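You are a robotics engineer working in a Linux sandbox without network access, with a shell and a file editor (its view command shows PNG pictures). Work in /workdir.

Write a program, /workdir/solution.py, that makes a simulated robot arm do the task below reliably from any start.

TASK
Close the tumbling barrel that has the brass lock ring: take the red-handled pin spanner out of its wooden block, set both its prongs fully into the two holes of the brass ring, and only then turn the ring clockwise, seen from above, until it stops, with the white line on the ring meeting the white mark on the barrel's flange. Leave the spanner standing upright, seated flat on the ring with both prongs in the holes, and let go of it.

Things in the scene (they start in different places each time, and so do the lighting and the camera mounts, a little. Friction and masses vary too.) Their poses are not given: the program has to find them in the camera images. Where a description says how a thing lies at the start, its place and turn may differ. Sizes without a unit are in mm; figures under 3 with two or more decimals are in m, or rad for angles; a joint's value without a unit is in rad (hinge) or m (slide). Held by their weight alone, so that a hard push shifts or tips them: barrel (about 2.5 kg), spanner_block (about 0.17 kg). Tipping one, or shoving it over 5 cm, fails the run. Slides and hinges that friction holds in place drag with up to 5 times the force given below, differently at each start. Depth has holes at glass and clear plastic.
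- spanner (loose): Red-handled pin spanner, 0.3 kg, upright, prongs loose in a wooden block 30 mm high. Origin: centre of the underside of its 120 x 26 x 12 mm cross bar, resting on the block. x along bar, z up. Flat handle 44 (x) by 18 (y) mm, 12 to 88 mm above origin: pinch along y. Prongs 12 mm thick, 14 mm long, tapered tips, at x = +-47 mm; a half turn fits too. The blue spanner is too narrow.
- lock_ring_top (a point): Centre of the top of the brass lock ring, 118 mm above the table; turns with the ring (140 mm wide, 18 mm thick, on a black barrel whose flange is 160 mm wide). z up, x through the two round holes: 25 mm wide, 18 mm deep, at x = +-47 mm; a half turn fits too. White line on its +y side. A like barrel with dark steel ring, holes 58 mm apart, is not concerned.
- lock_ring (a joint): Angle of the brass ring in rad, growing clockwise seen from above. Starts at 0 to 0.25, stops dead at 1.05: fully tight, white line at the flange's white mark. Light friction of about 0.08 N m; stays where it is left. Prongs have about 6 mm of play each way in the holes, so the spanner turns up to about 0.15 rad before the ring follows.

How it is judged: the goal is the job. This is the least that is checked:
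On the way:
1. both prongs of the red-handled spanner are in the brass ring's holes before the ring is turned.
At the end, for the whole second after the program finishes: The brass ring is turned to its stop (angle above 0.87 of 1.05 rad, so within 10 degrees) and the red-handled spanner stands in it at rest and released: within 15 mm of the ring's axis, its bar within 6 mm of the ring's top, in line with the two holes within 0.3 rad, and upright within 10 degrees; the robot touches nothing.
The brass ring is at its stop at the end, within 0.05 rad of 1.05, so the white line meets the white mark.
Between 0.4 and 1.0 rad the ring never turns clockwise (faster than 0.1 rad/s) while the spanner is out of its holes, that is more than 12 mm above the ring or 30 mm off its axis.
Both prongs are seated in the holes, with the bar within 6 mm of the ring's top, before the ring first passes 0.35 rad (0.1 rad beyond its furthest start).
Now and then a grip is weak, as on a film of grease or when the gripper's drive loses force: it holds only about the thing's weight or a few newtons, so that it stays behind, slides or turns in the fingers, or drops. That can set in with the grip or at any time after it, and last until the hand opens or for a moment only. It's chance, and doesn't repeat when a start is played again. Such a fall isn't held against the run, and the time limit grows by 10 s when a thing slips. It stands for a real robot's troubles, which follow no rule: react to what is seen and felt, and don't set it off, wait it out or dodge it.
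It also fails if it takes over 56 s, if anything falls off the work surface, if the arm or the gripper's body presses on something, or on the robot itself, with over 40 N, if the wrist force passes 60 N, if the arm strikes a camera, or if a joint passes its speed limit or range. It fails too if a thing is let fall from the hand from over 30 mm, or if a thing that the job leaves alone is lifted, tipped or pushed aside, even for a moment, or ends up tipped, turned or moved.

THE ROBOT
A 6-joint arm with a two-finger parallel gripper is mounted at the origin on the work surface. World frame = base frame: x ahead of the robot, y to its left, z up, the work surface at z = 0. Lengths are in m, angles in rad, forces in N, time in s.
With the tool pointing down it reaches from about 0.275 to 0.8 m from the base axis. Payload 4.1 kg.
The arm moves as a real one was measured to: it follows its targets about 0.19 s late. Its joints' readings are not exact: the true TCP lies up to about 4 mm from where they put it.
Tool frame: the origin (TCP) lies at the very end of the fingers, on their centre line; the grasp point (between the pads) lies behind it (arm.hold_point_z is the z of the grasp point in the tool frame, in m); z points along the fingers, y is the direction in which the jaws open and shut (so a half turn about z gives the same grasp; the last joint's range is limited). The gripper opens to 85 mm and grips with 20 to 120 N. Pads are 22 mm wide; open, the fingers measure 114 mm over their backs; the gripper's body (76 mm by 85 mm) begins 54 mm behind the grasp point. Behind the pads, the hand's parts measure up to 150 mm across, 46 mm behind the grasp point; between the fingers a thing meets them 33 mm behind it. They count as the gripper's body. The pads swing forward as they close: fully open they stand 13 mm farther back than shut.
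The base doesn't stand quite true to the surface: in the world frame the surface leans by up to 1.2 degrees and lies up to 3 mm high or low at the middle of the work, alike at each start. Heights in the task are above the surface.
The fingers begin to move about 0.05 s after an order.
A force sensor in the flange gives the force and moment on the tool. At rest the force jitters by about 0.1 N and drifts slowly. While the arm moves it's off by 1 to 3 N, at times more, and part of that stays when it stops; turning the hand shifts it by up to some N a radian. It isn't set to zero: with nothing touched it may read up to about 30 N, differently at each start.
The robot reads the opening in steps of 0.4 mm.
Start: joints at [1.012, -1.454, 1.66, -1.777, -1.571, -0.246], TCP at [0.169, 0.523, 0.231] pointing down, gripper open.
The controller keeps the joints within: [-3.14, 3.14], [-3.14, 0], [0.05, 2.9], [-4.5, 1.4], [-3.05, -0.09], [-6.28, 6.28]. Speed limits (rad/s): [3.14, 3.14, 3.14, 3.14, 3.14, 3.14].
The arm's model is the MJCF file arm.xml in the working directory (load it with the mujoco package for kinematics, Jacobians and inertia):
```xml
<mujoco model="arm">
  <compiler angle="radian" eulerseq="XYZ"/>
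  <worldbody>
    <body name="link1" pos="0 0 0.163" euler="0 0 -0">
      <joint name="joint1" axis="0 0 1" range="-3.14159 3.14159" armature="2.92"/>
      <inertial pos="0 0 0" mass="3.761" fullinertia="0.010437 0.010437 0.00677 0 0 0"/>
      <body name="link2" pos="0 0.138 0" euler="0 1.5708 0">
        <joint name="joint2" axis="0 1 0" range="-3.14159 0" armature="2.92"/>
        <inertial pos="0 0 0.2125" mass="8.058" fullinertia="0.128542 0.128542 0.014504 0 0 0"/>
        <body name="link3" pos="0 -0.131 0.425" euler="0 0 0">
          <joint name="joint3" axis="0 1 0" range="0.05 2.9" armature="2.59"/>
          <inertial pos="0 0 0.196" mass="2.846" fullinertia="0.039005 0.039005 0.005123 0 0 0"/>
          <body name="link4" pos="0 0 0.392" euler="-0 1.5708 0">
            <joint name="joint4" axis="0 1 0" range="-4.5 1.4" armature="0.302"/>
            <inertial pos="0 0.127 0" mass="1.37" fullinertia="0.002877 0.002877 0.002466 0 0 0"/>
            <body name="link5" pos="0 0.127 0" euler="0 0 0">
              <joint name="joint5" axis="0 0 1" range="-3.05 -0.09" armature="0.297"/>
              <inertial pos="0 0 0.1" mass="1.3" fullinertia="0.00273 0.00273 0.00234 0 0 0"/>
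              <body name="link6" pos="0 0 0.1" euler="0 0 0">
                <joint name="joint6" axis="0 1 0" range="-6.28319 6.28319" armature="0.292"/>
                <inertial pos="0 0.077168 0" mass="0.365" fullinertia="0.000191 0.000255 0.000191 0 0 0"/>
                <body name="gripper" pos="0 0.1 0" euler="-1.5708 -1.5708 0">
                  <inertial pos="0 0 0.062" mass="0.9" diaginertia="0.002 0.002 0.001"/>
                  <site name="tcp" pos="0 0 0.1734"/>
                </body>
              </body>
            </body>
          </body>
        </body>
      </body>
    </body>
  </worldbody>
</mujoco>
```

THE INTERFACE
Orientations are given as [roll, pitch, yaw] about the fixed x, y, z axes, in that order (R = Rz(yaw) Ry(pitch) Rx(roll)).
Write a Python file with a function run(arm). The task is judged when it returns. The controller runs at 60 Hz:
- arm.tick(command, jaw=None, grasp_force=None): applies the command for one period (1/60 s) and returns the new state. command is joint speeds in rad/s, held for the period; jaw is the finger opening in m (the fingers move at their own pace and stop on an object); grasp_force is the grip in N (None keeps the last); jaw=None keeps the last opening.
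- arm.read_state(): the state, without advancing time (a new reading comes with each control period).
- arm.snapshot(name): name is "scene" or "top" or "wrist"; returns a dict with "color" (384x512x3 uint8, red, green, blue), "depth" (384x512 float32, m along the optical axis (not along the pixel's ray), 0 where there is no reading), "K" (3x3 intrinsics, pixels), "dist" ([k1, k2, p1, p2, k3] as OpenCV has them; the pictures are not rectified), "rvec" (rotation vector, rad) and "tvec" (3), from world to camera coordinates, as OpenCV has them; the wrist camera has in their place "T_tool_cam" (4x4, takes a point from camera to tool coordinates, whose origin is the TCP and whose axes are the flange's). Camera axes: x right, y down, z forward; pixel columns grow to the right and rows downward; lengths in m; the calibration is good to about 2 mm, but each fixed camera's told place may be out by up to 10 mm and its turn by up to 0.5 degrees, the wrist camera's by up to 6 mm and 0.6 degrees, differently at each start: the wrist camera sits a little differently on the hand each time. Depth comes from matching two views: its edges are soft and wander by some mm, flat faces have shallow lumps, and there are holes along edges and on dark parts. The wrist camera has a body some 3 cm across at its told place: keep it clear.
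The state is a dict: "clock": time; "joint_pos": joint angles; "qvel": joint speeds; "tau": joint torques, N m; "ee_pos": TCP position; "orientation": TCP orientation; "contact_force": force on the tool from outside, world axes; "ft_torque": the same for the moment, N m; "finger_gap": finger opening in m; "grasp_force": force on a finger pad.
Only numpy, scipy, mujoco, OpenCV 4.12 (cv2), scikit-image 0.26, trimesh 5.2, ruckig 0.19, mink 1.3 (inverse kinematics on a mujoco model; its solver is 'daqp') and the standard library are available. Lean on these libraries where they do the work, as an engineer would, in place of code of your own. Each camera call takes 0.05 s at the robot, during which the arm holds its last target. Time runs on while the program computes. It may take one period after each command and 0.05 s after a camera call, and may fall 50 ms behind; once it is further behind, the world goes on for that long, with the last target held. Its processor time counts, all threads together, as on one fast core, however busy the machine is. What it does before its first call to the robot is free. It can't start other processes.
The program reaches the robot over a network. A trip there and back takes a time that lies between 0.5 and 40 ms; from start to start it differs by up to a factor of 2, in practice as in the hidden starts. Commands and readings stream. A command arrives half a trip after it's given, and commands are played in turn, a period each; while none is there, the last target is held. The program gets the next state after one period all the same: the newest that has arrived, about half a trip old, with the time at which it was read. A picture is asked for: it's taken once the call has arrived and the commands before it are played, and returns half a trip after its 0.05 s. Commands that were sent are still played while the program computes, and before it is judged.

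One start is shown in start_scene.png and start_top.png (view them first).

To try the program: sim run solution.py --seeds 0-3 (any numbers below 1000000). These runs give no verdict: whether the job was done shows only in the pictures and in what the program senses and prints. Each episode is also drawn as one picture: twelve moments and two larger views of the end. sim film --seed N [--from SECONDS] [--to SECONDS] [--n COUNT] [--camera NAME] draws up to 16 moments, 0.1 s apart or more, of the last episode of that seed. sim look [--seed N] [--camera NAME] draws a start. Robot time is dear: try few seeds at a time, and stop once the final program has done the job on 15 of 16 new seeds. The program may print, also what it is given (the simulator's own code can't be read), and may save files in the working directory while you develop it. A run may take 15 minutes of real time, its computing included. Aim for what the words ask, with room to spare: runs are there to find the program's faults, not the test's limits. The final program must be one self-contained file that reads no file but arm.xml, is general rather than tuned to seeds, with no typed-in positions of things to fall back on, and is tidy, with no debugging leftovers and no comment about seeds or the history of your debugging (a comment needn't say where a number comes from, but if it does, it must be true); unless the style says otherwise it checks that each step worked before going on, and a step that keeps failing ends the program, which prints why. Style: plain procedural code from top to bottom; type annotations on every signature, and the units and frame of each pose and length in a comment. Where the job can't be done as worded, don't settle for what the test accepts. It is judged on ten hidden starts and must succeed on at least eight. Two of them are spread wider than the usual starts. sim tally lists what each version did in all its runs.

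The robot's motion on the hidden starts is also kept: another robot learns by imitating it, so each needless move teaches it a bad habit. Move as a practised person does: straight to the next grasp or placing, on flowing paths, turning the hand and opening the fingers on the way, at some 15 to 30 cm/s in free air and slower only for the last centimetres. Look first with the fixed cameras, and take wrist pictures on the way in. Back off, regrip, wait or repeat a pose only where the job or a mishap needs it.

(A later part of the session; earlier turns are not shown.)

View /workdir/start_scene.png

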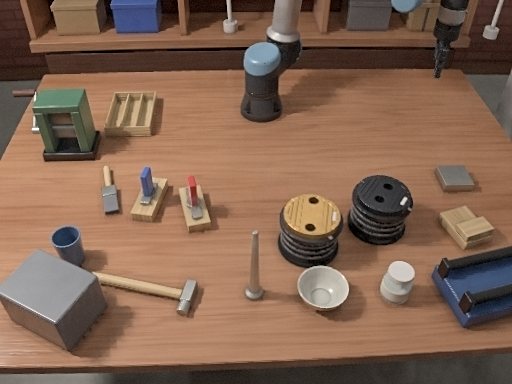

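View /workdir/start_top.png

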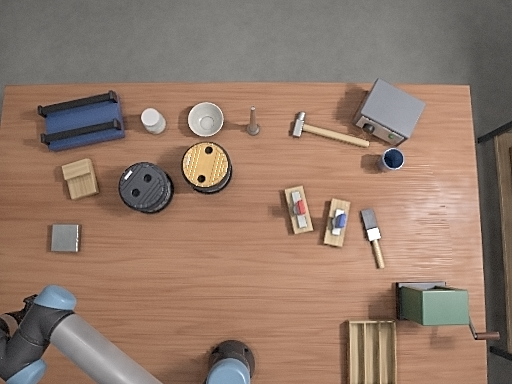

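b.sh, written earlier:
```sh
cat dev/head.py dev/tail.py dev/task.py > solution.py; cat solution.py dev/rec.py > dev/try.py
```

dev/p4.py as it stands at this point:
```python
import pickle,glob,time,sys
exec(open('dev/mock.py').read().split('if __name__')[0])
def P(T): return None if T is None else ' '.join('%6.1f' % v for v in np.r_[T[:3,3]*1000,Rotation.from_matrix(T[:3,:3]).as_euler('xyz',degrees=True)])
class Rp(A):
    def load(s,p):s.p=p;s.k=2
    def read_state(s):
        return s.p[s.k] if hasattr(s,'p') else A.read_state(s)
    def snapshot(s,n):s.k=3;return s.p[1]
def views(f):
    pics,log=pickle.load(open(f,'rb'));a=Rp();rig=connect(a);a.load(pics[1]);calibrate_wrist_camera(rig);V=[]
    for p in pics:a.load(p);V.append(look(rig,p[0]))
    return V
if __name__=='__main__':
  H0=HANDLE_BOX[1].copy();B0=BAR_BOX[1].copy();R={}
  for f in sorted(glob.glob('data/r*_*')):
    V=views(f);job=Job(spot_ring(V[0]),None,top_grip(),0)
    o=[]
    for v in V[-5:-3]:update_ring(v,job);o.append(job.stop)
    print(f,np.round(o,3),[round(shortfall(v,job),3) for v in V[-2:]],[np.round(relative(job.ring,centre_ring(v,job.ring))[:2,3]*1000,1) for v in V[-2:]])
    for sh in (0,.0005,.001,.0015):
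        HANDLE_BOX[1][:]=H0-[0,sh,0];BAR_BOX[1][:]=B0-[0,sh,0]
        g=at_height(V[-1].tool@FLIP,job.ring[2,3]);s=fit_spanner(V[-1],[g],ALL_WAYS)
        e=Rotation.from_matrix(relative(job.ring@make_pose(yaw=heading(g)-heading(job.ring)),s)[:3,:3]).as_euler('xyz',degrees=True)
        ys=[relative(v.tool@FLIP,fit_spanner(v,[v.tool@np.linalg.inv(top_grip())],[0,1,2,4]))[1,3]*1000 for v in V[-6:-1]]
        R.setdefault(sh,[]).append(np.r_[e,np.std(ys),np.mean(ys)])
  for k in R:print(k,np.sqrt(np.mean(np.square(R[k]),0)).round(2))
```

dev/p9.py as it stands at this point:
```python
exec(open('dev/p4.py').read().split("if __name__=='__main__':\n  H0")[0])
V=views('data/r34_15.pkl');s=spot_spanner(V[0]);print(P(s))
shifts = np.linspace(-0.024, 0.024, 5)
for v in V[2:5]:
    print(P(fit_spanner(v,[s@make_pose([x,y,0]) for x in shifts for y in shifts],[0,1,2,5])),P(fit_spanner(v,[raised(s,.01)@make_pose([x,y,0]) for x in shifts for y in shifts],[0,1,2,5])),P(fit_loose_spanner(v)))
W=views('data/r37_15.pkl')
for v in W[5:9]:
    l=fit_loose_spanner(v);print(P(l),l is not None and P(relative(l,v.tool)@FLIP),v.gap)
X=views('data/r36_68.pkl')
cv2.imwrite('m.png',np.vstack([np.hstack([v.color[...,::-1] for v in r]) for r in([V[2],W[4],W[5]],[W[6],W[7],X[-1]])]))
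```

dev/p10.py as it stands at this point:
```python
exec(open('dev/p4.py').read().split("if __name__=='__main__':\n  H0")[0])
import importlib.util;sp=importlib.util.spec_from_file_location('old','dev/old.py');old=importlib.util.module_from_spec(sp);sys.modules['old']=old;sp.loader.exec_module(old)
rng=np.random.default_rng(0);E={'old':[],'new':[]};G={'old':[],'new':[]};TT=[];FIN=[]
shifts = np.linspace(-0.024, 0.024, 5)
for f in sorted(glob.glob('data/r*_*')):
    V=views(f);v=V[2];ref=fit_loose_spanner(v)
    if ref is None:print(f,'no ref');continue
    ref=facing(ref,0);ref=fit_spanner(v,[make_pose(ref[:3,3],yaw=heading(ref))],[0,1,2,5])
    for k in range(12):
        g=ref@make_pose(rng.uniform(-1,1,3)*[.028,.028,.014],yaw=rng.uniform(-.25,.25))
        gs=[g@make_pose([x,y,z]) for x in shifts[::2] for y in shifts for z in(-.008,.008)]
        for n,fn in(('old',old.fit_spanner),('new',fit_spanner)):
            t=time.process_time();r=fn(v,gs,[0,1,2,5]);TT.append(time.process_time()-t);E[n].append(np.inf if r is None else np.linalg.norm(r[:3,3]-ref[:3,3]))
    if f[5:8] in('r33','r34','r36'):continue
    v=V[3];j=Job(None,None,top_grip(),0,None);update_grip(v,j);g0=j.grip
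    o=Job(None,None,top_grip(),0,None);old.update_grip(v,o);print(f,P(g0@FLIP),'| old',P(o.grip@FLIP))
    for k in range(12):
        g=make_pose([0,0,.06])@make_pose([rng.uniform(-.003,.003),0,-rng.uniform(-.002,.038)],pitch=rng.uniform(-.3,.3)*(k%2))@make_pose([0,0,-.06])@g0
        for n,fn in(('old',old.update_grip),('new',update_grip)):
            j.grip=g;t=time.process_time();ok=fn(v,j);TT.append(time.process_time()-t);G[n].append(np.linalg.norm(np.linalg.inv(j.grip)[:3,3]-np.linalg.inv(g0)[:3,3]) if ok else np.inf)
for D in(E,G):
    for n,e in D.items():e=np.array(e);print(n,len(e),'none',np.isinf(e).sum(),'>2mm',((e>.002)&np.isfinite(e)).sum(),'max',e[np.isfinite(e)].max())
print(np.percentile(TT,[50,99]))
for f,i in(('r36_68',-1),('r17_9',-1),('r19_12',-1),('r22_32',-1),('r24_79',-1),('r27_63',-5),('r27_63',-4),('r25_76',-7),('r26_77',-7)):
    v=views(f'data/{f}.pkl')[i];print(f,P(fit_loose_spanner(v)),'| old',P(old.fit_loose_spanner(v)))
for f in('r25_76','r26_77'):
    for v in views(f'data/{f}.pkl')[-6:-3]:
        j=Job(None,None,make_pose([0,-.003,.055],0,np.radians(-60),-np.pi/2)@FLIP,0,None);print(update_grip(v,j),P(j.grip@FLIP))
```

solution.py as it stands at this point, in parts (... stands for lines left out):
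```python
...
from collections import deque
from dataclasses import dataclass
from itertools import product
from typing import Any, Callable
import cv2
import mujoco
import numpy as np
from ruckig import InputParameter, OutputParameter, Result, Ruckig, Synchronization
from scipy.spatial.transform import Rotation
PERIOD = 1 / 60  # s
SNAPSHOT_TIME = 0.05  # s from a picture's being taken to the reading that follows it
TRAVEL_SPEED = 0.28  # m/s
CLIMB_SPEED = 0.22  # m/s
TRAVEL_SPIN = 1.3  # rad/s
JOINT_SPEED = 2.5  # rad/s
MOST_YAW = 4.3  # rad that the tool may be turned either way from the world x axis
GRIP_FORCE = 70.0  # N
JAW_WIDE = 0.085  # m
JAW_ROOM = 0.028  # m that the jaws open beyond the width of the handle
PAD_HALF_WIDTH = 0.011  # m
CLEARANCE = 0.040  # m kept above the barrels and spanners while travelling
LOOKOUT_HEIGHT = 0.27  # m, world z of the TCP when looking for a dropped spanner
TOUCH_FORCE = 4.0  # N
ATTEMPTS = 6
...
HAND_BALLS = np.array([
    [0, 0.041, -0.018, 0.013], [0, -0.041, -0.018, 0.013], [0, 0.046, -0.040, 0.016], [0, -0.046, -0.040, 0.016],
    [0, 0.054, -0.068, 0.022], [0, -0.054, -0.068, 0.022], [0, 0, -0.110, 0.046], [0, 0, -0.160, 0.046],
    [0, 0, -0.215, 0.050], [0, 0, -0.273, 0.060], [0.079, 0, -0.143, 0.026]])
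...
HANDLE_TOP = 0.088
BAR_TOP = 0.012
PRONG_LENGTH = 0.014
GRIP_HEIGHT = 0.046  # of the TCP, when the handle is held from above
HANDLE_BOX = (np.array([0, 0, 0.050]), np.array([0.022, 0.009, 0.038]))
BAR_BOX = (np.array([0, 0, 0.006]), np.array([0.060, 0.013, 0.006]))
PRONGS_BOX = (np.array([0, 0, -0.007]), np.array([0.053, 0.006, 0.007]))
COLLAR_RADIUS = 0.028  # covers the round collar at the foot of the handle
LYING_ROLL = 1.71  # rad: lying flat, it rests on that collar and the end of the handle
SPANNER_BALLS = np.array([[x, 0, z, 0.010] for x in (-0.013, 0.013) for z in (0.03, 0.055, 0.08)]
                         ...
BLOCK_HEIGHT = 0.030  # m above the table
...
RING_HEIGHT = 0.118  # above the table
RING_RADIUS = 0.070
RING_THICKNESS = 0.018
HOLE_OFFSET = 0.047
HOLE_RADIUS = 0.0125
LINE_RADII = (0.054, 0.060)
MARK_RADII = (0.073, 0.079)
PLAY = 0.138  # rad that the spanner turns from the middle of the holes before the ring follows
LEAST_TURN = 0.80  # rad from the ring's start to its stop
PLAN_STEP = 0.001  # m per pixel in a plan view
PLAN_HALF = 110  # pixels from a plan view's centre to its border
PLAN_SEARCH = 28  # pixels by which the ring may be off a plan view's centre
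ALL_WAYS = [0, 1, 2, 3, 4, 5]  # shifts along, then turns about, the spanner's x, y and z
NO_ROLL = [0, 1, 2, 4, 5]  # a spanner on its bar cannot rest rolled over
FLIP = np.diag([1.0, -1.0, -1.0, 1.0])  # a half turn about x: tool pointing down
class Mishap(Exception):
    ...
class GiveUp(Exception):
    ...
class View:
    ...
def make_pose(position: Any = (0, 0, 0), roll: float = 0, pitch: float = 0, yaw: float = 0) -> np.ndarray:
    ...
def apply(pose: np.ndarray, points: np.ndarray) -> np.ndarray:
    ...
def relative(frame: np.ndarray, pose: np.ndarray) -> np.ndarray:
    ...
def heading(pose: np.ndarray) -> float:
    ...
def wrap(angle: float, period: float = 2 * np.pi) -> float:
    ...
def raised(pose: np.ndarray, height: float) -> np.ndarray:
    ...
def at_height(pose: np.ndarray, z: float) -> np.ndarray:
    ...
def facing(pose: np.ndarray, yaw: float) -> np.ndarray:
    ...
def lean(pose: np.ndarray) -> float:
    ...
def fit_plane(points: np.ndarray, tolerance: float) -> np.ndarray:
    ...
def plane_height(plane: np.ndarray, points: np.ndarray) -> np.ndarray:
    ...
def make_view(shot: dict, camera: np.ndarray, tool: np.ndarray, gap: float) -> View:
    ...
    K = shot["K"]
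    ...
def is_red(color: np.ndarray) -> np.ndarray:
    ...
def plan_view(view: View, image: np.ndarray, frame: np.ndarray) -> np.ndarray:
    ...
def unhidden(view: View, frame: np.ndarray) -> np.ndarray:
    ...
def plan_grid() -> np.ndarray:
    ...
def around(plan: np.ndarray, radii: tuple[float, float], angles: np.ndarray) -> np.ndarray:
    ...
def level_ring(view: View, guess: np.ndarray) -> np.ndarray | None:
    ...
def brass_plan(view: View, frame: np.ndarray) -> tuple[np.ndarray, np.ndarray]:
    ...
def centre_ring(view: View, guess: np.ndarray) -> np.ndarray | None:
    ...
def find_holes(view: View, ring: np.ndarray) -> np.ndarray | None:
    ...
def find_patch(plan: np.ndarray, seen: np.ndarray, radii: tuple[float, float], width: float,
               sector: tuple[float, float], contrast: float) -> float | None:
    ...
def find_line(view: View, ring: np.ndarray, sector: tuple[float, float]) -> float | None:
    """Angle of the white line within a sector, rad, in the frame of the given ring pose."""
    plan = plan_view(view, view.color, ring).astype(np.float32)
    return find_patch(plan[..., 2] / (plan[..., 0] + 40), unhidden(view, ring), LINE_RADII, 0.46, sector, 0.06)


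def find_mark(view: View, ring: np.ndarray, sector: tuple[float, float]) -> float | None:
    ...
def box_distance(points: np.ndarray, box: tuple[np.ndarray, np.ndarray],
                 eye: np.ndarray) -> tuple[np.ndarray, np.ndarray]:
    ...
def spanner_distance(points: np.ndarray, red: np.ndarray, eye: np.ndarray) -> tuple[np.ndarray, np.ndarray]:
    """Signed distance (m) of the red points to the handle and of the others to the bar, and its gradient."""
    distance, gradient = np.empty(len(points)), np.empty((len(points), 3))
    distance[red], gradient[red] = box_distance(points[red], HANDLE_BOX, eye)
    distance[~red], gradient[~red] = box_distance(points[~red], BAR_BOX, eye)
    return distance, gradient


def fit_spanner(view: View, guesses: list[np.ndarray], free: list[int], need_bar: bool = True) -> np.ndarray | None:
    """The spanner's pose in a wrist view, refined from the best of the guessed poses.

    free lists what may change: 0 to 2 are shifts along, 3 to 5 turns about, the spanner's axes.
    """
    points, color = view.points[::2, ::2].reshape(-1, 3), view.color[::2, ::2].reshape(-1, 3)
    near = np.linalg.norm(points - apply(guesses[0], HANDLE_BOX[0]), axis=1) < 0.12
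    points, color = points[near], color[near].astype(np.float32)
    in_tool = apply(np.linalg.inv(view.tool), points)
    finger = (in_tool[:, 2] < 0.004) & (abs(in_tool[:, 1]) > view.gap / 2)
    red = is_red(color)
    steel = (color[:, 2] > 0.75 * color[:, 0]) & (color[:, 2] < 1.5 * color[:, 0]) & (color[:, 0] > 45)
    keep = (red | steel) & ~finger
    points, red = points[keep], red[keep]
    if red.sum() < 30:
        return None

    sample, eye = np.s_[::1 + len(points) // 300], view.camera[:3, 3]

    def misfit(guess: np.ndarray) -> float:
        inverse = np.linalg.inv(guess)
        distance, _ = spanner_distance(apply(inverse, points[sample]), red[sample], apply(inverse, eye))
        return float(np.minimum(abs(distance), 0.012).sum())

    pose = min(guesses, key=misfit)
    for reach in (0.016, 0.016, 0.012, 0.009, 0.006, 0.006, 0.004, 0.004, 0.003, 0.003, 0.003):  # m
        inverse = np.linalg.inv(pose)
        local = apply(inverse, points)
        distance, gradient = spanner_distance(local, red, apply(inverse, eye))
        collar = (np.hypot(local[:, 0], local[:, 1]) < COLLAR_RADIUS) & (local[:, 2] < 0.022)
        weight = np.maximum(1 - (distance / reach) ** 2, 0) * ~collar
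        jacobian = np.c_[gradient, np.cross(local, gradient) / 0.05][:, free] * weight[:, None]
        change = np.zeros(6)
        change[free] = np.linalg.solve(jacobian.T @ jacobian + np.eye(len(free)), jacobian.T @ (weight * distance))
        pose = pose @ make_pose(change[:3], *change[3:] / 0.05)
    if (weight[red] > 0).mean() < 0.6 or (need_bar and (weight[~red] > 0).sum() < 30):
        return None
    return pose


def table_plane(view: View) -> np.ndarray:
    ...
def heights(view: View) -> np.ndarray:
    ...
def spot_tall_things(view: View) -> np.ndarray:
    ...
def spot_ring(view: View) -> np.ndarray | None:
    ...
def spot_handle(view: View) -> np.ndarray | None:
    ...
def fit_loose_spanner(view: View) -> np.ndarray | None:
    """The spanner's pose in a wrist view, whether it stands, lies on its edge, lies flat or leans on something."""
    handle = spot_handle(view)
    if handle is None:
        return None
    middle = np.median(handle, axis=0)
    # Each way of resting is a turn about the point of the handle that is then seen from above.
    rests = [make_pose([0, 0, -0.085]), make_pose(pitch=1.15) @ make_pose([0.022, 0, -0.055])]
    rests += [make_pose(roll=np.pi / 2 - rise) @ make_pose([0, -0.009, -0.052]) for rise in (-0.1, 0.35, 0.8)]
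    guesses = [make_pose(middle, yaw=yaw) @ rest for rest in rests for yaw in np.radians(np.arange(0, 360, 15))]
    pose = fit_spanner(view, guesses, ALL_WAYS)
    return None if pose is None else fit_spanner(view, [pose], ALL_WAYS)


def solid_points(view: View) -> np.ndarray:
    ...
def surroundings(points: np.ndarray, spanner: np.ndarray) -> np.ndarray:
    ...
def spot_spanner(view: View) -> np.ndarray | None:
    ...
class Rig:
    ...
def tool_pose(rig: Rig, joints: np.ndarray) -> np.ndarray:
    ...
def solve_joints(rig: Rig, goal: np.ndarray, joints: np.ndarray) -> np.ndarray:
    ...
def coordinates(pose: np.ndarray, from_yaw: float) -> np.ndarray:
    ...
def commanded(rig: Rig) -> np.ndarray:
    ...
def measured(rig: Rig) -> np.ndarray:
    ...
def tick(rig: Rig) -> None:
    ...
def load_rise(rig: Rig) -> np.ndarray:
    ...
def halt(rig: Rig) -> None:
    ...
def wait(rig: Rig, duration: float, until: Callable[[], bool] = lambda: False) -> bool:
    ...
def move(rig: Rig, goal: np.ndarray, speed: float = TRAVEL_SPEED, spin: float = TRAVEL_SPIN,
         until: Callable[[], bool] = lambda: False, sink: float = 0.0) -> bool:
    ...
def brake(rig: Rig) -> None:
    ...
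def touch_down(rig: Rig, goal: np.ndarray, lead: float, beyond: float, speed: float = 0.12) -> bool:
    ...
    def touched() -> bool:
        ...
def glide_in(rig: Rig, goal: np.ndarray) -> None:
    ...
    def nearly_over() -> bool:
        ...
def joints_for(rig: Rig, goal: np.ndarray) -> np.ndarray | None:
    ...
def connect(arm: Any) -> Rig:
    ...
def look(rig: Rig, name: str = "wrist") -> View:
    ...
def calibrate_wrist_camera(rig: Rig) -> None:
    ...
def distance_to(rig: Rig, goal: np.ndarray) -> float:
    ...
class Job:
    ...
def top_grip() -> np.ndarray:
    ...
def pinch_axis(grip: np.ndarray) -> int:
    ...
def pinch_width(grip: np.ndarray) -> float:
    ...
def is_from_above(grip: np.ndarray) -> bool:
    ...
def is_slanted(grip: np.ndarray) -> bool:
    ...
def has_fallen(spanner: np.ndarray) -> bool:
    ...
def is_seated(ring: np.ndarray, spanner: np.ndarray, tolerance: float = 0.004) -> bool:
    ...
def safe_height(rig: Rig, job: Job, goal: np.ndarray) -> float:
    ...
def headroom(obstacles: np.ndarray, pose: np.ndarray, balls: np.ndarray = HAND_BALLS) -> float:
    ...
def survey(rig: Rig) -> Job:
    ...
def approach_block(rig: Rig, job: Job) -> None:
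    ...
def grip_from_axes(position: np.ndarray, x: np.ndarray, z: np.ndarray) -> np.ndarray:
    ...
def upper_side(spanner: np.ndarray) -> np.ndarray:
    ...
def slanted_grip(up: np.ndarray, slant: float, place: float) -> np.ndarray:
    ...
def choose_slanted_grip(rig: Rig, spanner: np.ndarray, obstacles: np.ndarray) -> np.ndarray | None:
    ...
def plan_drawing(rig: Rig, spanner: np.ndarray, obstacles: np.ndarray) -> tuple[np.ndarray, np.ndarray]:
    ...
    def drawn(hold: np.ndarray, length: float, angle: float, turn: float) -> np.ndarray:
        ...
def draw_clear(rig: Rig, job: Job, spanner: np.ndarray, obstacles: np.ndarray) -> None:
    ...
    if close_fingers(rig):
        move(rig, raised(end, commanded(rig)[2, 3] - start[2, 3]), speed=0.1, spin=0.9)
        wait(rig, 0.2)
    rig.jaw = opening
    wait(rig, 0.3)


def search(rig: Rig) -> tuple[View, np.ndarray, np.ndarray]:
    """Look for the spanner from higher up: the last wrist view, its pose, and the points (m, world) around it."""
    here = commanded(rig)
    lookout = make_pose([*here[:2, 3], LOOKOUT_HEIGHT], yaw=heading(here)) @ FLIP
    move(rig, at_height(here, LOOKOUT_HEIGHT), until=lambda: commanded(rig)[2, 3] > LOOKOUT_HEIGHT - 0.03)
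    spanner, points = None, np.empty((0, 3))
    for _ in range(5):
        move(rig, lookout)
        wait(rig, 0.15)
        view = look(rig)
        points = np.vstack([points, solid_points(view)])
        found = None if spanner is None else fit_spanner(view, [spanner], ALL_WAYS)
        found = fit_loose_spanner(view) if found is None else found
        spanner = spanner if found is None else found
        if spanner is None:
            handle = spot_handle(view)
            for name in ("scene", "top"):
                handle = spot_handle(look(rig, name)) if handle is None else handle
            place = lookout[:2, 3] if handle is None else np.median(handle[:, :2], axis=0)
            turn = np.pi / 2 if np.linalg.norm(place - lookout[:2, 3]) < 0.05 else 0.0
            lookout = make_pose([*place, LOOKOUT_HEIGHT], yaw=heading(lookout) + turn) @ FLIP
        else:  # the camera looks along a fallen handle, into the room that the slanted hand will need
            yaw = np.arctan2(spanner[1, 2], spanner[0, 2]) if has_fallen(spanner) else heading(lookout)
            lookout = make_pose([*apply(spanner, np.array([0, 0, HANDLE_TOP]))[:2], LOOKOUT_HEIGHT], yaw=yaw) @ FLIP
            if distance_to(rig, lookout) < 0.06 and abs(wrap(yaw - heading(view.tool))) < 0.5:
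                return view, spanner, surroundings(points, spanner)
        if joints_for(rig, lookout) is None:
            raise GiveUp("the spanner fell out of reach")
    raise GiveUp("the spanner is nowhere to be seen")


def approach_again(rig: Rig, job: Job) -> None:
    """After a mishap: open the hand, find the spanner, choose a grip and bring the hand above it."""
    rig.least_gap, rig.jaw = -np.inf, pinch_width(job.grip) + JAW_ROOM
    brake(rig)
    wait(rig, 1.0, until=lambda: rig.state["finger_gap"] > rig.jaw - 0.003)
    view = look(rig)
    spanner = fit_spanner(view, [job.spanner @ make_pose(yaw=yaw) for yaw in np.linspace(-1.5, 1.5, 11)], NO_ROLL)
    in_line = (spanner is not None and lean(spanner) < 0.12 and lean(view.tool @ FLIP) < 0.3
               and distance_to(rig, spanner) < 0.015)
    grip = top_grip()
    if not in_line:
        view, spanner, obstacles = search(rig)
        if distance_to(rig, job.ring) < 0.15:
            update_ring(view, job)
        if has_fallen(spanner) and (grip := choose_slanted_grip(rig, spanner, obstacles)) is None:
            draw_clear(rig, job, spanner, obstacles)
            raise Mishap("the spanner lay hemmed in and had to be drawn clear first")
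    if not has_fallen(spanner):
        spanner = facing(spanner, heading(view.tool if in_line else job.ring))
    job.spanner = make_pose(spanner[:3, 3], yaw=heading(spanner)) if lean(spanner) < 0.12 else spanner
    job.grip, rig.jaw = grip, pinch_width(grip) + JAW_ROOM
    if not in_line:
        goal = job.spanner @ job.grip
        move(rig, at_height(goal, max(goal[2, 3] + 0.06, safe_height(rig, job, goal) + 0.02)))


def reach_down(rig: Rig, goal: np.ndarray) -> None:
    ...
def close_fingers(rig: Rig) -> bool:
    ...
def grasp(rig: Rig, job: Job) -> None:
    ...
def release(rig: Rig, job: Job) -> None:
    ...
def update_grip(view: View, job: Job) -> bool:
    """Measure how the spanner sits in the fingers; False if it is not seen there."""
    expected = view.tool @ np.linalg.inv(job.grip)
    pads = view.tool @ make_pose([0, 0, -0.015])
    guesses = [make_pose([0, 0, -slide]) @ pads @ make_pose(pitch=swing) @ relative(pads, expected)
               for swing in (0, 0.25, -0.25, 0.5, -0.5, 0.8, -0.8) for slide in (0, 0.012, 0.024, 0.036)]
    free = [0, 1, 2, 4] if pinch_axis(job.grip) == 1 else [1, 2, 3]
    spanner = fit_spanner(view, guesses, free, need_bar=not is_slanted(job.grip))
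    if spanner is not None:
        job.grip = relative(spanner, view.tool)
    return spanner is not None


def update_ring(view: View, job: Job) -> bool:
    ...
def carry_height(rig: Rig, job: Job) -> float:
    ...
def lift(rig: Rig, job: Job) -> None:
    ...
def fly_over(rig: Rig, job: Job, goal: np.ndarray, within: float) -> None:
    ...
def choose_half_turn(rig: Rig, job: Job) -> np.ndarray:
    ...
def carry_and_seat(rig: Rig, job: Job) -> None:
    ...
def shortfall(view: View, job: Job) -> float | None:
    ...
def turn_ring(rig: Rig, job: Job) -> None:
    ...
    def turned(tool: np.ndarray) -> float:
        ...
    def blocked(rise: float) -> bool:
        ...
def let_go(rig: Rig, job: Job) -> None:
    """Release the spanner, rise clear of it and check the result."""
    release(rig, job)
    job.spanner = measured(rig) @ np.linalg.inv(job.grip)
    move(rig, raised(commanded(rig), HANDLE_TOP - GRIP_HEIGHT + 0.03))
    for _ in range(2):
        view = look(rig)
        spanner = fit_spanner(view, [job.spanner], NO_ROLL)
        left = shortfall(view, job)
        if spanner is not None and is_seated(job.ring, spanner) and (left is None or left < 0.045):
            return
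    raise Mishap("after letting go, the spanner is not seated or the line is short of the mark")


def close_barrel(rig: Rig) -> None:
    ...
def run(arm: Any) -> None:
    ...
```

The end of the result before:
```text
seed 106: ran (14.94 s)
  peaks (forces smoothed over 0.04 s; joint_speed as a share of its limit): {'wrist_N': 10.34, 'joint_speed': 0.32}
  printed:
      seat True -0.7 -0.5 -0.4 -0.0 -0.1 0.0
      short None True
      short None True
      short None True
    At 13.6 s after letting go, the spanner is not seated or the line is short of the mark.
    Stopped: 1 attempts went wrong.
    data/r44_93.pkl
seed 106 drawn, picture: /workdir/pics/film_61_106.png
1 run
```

```bash
cd /workdir; cat > dev/p13.py <<'E'
exec(open('dev/p4.py').read().split("if __name__=='__main__':\n  H0")[0])
V=views('data/r44_93.pkl');R=[]
for v in V[-4:-1]+[views('data/r36_68.pkl')[-1]]:
    c=v.color[90:310,160:360];m=c.copy();m[is_red(c)]=(0,255,0)
    f=c.astype(float);m[(f[...,2]>.75*f[...,0])&(f[...,2]<1.5*f[...,0])&(f[...,0]>45)]=(0,0,255)
    z=cv2.applyColorMap(np.clip(np.nan_to_num(v.points[90:310,160:360,2]-.09)/.13*255,0,255).astype(np.uint8),cv2.COLORMAP_TURBO)
    R.append(np.vstack([c[...,::-1],m[...,::-1],z]))
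cv2.imwrite('m.png',cv2.resize(np.hstack(R),None,fx=2.2,fy=2.2))
v=V[-2];print(v.color[130:250:8,258]);print(v.color[170:215:4,203],v.color[170:215:4,215])
E
python dev/p13.py
```

View /workdir/m.png

```text
[[180 176 173]
 [175 172 171]
 [175 171 170]
 [174 168 165]
 [128 117 111]
 [123 101  89]
 [137 106  93]
 [152 124 110]
 [159 124 104]
 [199 138 116]
 [222 164 139]
 [225 168 139]
 [219 160 133]
 [214 152 131]
 [210 144 128]]
[[166 132  78]
 [227 194 138]
 [255 240 183]
 [232 211 175]
 [236 220 199]
 [237 221 200]
 [243 224 201]
 [245 225 198]
 [250 229 198]
 [248 230 194]
 [252 244 197]
 [255 254 202]] [[180 144  90]
 [229 196 140]
 [255 231 173]
 [255 244 183]
 [255 254 191]
 [255 249 185]
 [255 251 186]
 [254 251 187]
 [249 247 183]
 [255 255 193]
 [255 255 197]
 [255 255 197]]
```

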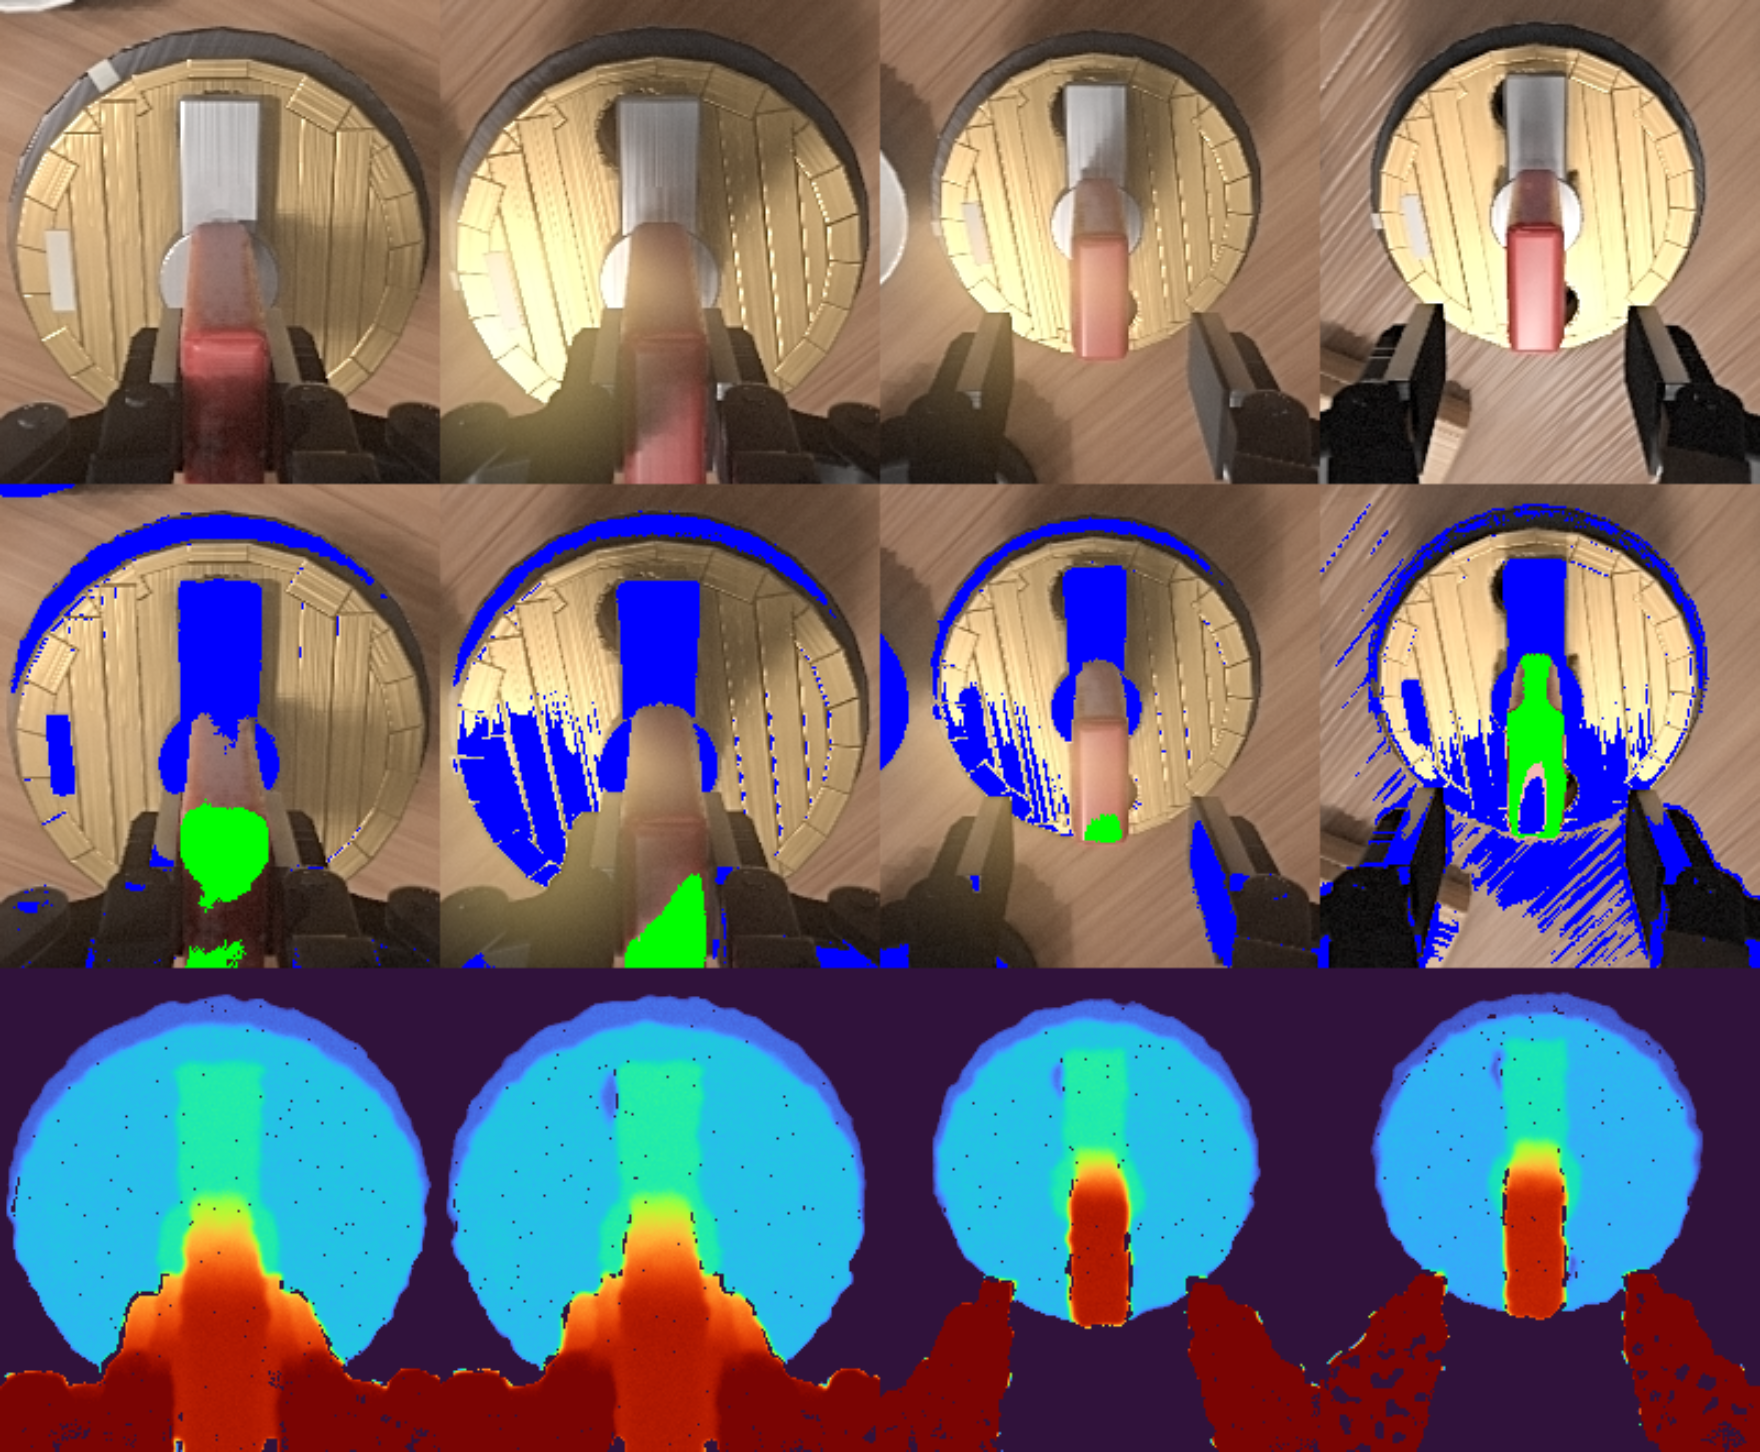

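```bash
cd /workdir; cp solution.py dev/old.py; python - <<'E'
def sub(f,a,b):
    s=open(f).read(); assert a in s,a; open(f,'w').write(s.replace(a,b))
def cut(f,a,b,new):
    s=open(f).read(); i=s.index(a); j=s.index(b,i); open(f,'w').write(s[:i]+new+s[j:])
H,T,K='dev/head.py','dev/tail.py','dev/task.py'
sub(H,'plan[..., 2] / (plan[..., 0] + 40)','(plan[..., 2] - plan[..., 1]) / (plan[..., 1] + 40)')
sub(H,'need_bar: bool = True','need_bar: bool = False')
cut(H,'    finger = (in_tool','    if red.sum() < 30','''    hand = (in_tool[:, 2] < -0.05) | ((in_tool[:, 2] < 0.004) & (abs(in_tool[:, 1]) > view.gap / 2))
    red = is_red(color)
    upright = all(lean(guess) < 0.9 for guess in guesses)
    if upright:  # glare can bleach the handle, but then it is still what rises above the bar
        expected = np.mean([guess[:3, 3] for guess in guesses], axis=0)
        offset = points - expected
        red |= (offset[:, 2] > 0.045) & (np.hypot(offset[:, 0], offset[:, 1]) < 0.05) & (color[:, 0] > color[:, 2])
    steel = (color[:, 2] > 0.75 * color[:, 0]) & (color[:, 2] < 1.5 * color[:, 0]) & (color[:, 0] > 45)
    keep = (red | steel) & ~hand
    points, red = points[keep], red[keep]
''')
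sub(H,'''        weight = np.maximum(1 - (distance / reach) ** 2, 0) * ~collar
''','''        support = upright & (local[:, 2] < 0.004)
        weight = np.maximum(1 - (distance / reach) ** 2, 0) * ~(collar | support)
''')
sub(T,'''    pose = fit_spanner(view, guesses, ALL_WAYS)
    return None if pose is None else fit_spanner(view, [pose], ALL_WAYS)''','''    pose = fit_spanner(view, guesses, ALL_WAYS, need_bar=True)
    return None if pose is None else fit_spanner(view, [pose], ALL_WAYS, need_bar=True)''')
sub(K,', need_bar=not is_slanted(job.grip))',')')
sub(K,'found = None if spanner is None else fit_spanner(view, [spanner], ALL_WAYS)','found = fit_spanner(view, [job.spanner if spanner is None else spanner], ALL_WAYS, need_bar=True)')
sub(K,'def search(rig: Rig)','def search(rig: Rig, job: Job)')
sub(K,'search(rig)','search(rig, job)')
sub(K,'''    in_line = (spanner is not None and lean(spanner) < 0.12''','''    in_line = (spanner is not None and lean(spanner) < 0.12''')
sub(K,'raise Mishap("after letting go, the spanner is not seated or the line is short of the mark")','raise Mishap("the last look did not show the spanner seated and the line at the mark")')
sub(H,'''    free lists what may change: 0 to 2 are shifts along, 3 to 5 turns about, the spanner's axes.
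''','''    free lists what may change: 0 to 2 are shifts along, 3 to 5 turns about, the spanner's axes.
    With need_bar, a fit to the handle alone does not count.
''')
E
sh dev/b.sh; python - <<'E'
s=open('/workdir/dev/p10.py').read()
s=s.replace("if f[5:8] in('r33','r34','r36'):continue","if f[5:8] in('r33','r34','r36'):continue").replace("print(f,P(g0@FLIP),'| old',P(o.grip@FLIP))","print(f,P(relative(o.grip,g0)))")
s=s[:s.index("for f,i in((")]+'''
for f in sorted(glob.glob('data/r*_*')):
    V=views(f);v=V[-1]
    if f[5:8] in 'r22 r23 r24 r25 r26 r27 r37 r39 r40':continue
    g=at_height(v.tool@FLIP,v.tool[2,3]-.110);r=fit_spanner(v,[g],NO_ROLL);o=old.fit_spanner(v,[g],NO_ROLL)
    ring=centre_ring(v,level_ring(v,g));L=[]
    for w in (V[-3],V[-2],v):
        rr=centre_ring(w,ring)
        for fn in(old.find_line,find_line):
            a=fn(w,rr,(1.2,2.2)) or fn(w,rr,(-1.95,-.95));L.append(a and round(a,3))
    print(f,r is not None and P(relative(ring,r)),'|',o is not None and P(relative(ring,o)),L[2:])
for f in('r25_76','r26_77'):
    for v in views(f'data/{f}.pkl')[-6:-3]:
        j=Job(None,None,make_pose([0,-.003,.055],0,np.radians(-60),-np.pi/2)@FLIP,0,None);print(update_grip(v,j),P(j.grip@FLIP))
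for v in views('data/r44_93.pkl')[3:-2]+views('data/r37_15.pkl')[3:9]+views('data/r36_68.pkl')[3:5]:
    j=Job(None,None,top_grip(),0,None);print(update_grip(v,j),P(j.grip@FLIP),v.gap)
'''
open('/workdir/dev/p14.py','w').write(s)
E
OPENBLAS_NUM_THREADS=1 python dev/p14.py
```

```text
data/r12_38.pkl   -0.1    0.2   -0.0   -0.0   -0.1    0.0
data/r13_94.pkl    0.0   -0.0   -0.0    0.0   -0.0   -0.0
data/r14_79.pkl   -0.0    0.0   -0.0   -0.0   -0.1    0.0
data/r15_23.pkl    0.0    0.2   -0.0   -0.0   -0.0   -0.0
data/r16_14.pkl   -0.3    0.2   -0.1    0.0   -0.2   -0.0
data/r17_9.pkl    0.0    0.1   -0.0    0.0   -0.0    0.0
data/r18_15.pkl   -0.0    0.0   -0.0   -0.0   -0.0   -0.0
data/r19_12.pkl    0.2    0.0   -0.0   -0.0   -0.1   -0.0
data/r20_64.pkl    0.1    0.2    0.1   -0.0    0.1    0.0
data/r21_67.pkl    0.1    0.2    0.0   -0.0    0.0   -0.0
data/r22_32.pkl    0.2    0.1    0.1    0.0    0.0   -0.0
data/r23_31.pkl    0.0    0.0   -0.0   -0.0   -0.0   -0.0
data/r24_79.pkl   -0.0    0.0   -0.0    0.0   -0.0    0.0
data/r25_76.pkl    0.0    0.0   -0.0   -0.0   -0.0   -0.0
data/r26_77.pkl    0.2    0.0   -0.0    0.0   -0.1    0.0
data/r27_63.pkl    0.0   -0.1   -0.0   -0.0   -0.1   -0.0
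data/r28_61.pkl    0.0    0.0   -0.0   -0.0   -0.0   -0.0
data/r29_62.pkl    0.2    0.0   -0.0    0.0   -0.1    0.0
data/r30_68.pkl    0.0   -0.1   -0.0    0.0   -0.0    0.0
data/r31_66.pkl   -0.0    0.2   -0.0    0.0   -0.0   -0.0
data/r32_65.pkl    0.2    0.1    0.1   -0.0    0.0   -0.0
data/r35_18.pkl    0.0    0.2   -0.0    0.0   -0.0    0.0
data/r37_15.pkl    0.1    0.1   -0.0    0.0   -0.0   -0.0
data/r38_8.pkl    0.1   -0.2   -0.0    0.0   -0.0    0.0
data/r39_59.pkl   -0.0   -0.2   -0.0    0.0   -0.1    0.0
data/r40_60.pkl    0.0    0.4   -0.0    0.0   -0.0    0.0
data/r41_61.pkl    0.2    0.0   -0.0   -0.0   -0.0    0.0
data/r42_62.pkl    0.0    0.4   -0.0    0.0   -0.0    0.0
data/r43_63.pkl    0.0    0.2   -0.0    0.0   -0.1   -0.0
data/r44_93.pkl    0.0    0.1   -0.0   -0.0   -0.1    0.0
old 396 none 0 >2mm 24 max 0.008430919877044474
new 396 none 0 >2mm 2 max 0.002527060021070711
old 360 none 0 >2mm 0 max 0.00047928758232012984
new 360 none 0 >2mm 0 max 0.00047928758232012984
[0.01584654 0.02257174]
data/r12_38.pkl    0.4    1.1   -0.0    0.1    0.4   -0.6 |    0.4    0.2   -0.1    0.1    0.3   -0.4 [1.73, 1.73, 1.725, 1.7]
data/r13_94.pkl   -0.6    0.0   -0.1    0.1    0.1    0.8 |   -0.4    0.1   -0.1    0.1    0.1    1.2 [1.72, 1.72, 1.7, 1.7]
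data/r14_79.pkl   -0.8   -0.0    0.3   -0.2    0.5    0.9 |   -0.7   -0.2    0.3   -0.2    0.5    1.0 [1.735, 1.735, 1.73, 1.725]
data/r15_23.pkl   -0.2    0.2   -0.2    0.0    0.1    0.0 |   -0.2    0.1   -0.2    0.0    0.1   -0.6 [1.73, 1.73, 1.715, 1.715]
data/r16_14.pkl    0.7    1.1   -0.4    0.1   -0.3   -0.4 |   -0.8    0.4   -0.3    0.1   -0.3    1.0 [1.69, 1.69, 1.68, 1.685]
data/r17_9.pkl    0.4    0.7   -0.2    0.2   -0.0   -0.1 |    0.6    2.9   -0.1    0.2    0.0   -5.1 [1.71, 1.71, 1.695, 1.705]
data/r18_15.pkl   -1.7   -0.0    0.2   -0.1    0.2    0.1 |   -1.7   -0.5    0.2   -0.1    0.2    0.7 [1.74, 1.74, 1.725, 1.725]
data/r19_12.pkl   -0.3   -0.3   -0.3   -0.3   -0.1    0.8 |   -0.3   -0.4   -0.3   -0.3   -0.1    0.7 [1.72, 1.72, 1.71, 1.715]
data/r20_64.pkl   -1.9    1.4    0.3    0.1    0.5    1.3 |   -1.8    1.3    0.3    0.2    0.5    1.3 [1.695, 1.7, 1.695, 1.695]
data/r21_67.pkl    1.3    0.8   -1.0    0.3   -0.5   -1.8 |    0.3    0.8   -1.0    0.3   -0.6   -1.7 [1.685, 1.685, 1.68, 1.68]
data/r28_61.pkl    0.5    0.8   -0.1    0.7    0.1    0.5 |    0.6    0.2   -0.1    0.7    0.1    1.2 [1.735, 1.735, 1.73, 1.73]
data/r29_62.pkl   -0.1   -4.8   -0.1   -0.8    0.1    2.0 |   -0.0   -4.4   -0.1   -0.8    0.1    1.7 [-1.515, -1.51, -1.51, -1.505]
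data/r30_68.pkl    0.2   -1.0   -0.1   -0.8    0.0    2.2 |    0.3   -1.0   -0.1   -0.8    0.0    2.4 [-1.435, -1.43, -1.43, -1.425]
data/r31_66.pkl    0.8   -4.2    0.2   -1.0    0.3    1.7 |    0.8   -4.8    0.2   -1.0    0.3    2.6 [-1.495, -1.495, -1.49, -1.49]
data/r32_65.pkl    0.8   -1.1   -0.6   -0.9   -0.3    3.1 |    0.8   -0.4   -0.6   -0.9   -0.3    2.1 [-1.415, -1.42, -1.415, -1.415]
data/r33_95.pkl    1.0   -0.5   -0.4   -0.5   -0.1    1.8 |    1.1   -0.7   -0.4   -0.5   -0.1    2.3 [1.73, 1.725, 1.735, 1.735]
data/r34_15.pkl   -0.1   -0.3   -0.4   -0.5   -0.1   -0.3 |   -0.1   -0.6   -0.4   -0.5   -0.1    0.9 [1.72, 1.715, 1.715, 1.715]
data/r35_18.pkl    0.4   -0.0    0.5   -0.1    0.5    7.0 |    0.5   -0.0    0.5   -0.1    0.5    7.2 [1.82, 1.825, 1.815, 1.82]
data/r36_68.pkl    0.2    2.5   -0.1    1.1    0.3   -2.1 |    0.8    3.8   -0.2    1.1    0.1   -5.1 [1.715, 1.72, 1.705, 1.71]
data/r38_8.pkl    0.2    1.5    0.1    0.7    0.2   -0.0 |    0.2    0.9    0.0    0.7    0.2   -0.3 [1.73, 1.725, 1.725, 1.725]
data/r41_61.pkl    1.2    1.4   -0.4    0.8   -0.1    0.8 |    0.5    0.5   -0.4    0.8   -0.1    1.5 [1.73, 1.725, 1.73, 1.725]
data/r42_62.pkl   -0.7    1.7    0.6    1.5    0.6    0.7 |   -0.6    1.9    0.6    1.5    0.7    0.1 [1.73, 1.735, 1.72, 1.725]
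data/r43_63.pkl   -1.6    1.1   -0.4    0.4   -0.3   -0.5 |   -1.6    0.8   -0.4    0.4   -0.3   -0.1 [1.695, 1.695, 1.71, 1.71]
data/r44_93.pkl    0.2   -0.6   -0.5   -0.1    0.0    1.3 | False [None, 1.73, None, 1.715]
True    0.0   -4.8   53.3   -0.0  -60.5  -90.0
True    0.0   -4.9   53.5   -0.0  -60.7  -90.0
True   -0.0   -4.9   53.6    0.0  -60.8  -90.0
True    0.0   -1.7   46.4    0.0  -55.1  -90.0
True    0.0   -2.0   46.6   -0.0  -56.1  -90.0
True   -0.0   -2.1   46.6    0.0  -56.5  -90.0
True    0.3    0.1   47.1    0.0   -0.1   -0.0 0.01725
True    0.3    0.0   47.2   -0.0   -0.1    0.0 0.01725
True    0.2    0.1   47.2    0.0   -0.1    0.0 0.01725
True    0.3    0.2   47.2   -0.0   -0.1   -0.0 0.01725
True    0.2    0.0   47.2   -0.0   -0.1    0.0 0.01725
True    0.2    0.1   45.8    0.0    0.0    0.0 0.01725
True    0.1    0.1   49.3   -0.0    0.2    0.0 0.01725
True    0.1    0.1   49.4   -0.0    0.2    0.0 0.01725
True   -0.2    0.4   69.1   -0.0    0.0   -0.0 0.016125
True   -0.3    0.2   69.1   -0.0    0.1   -0.0 0.016125
True   -0.4    0.4   69.1    0.0   -0.1   -0.0 0.016125
True   -0.6    0.2   64.7    0.0    0.9    0.0 0.018000000000000002
False    0.0    0.0   46.0    0.0    0.0    0.0 0.046125
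```

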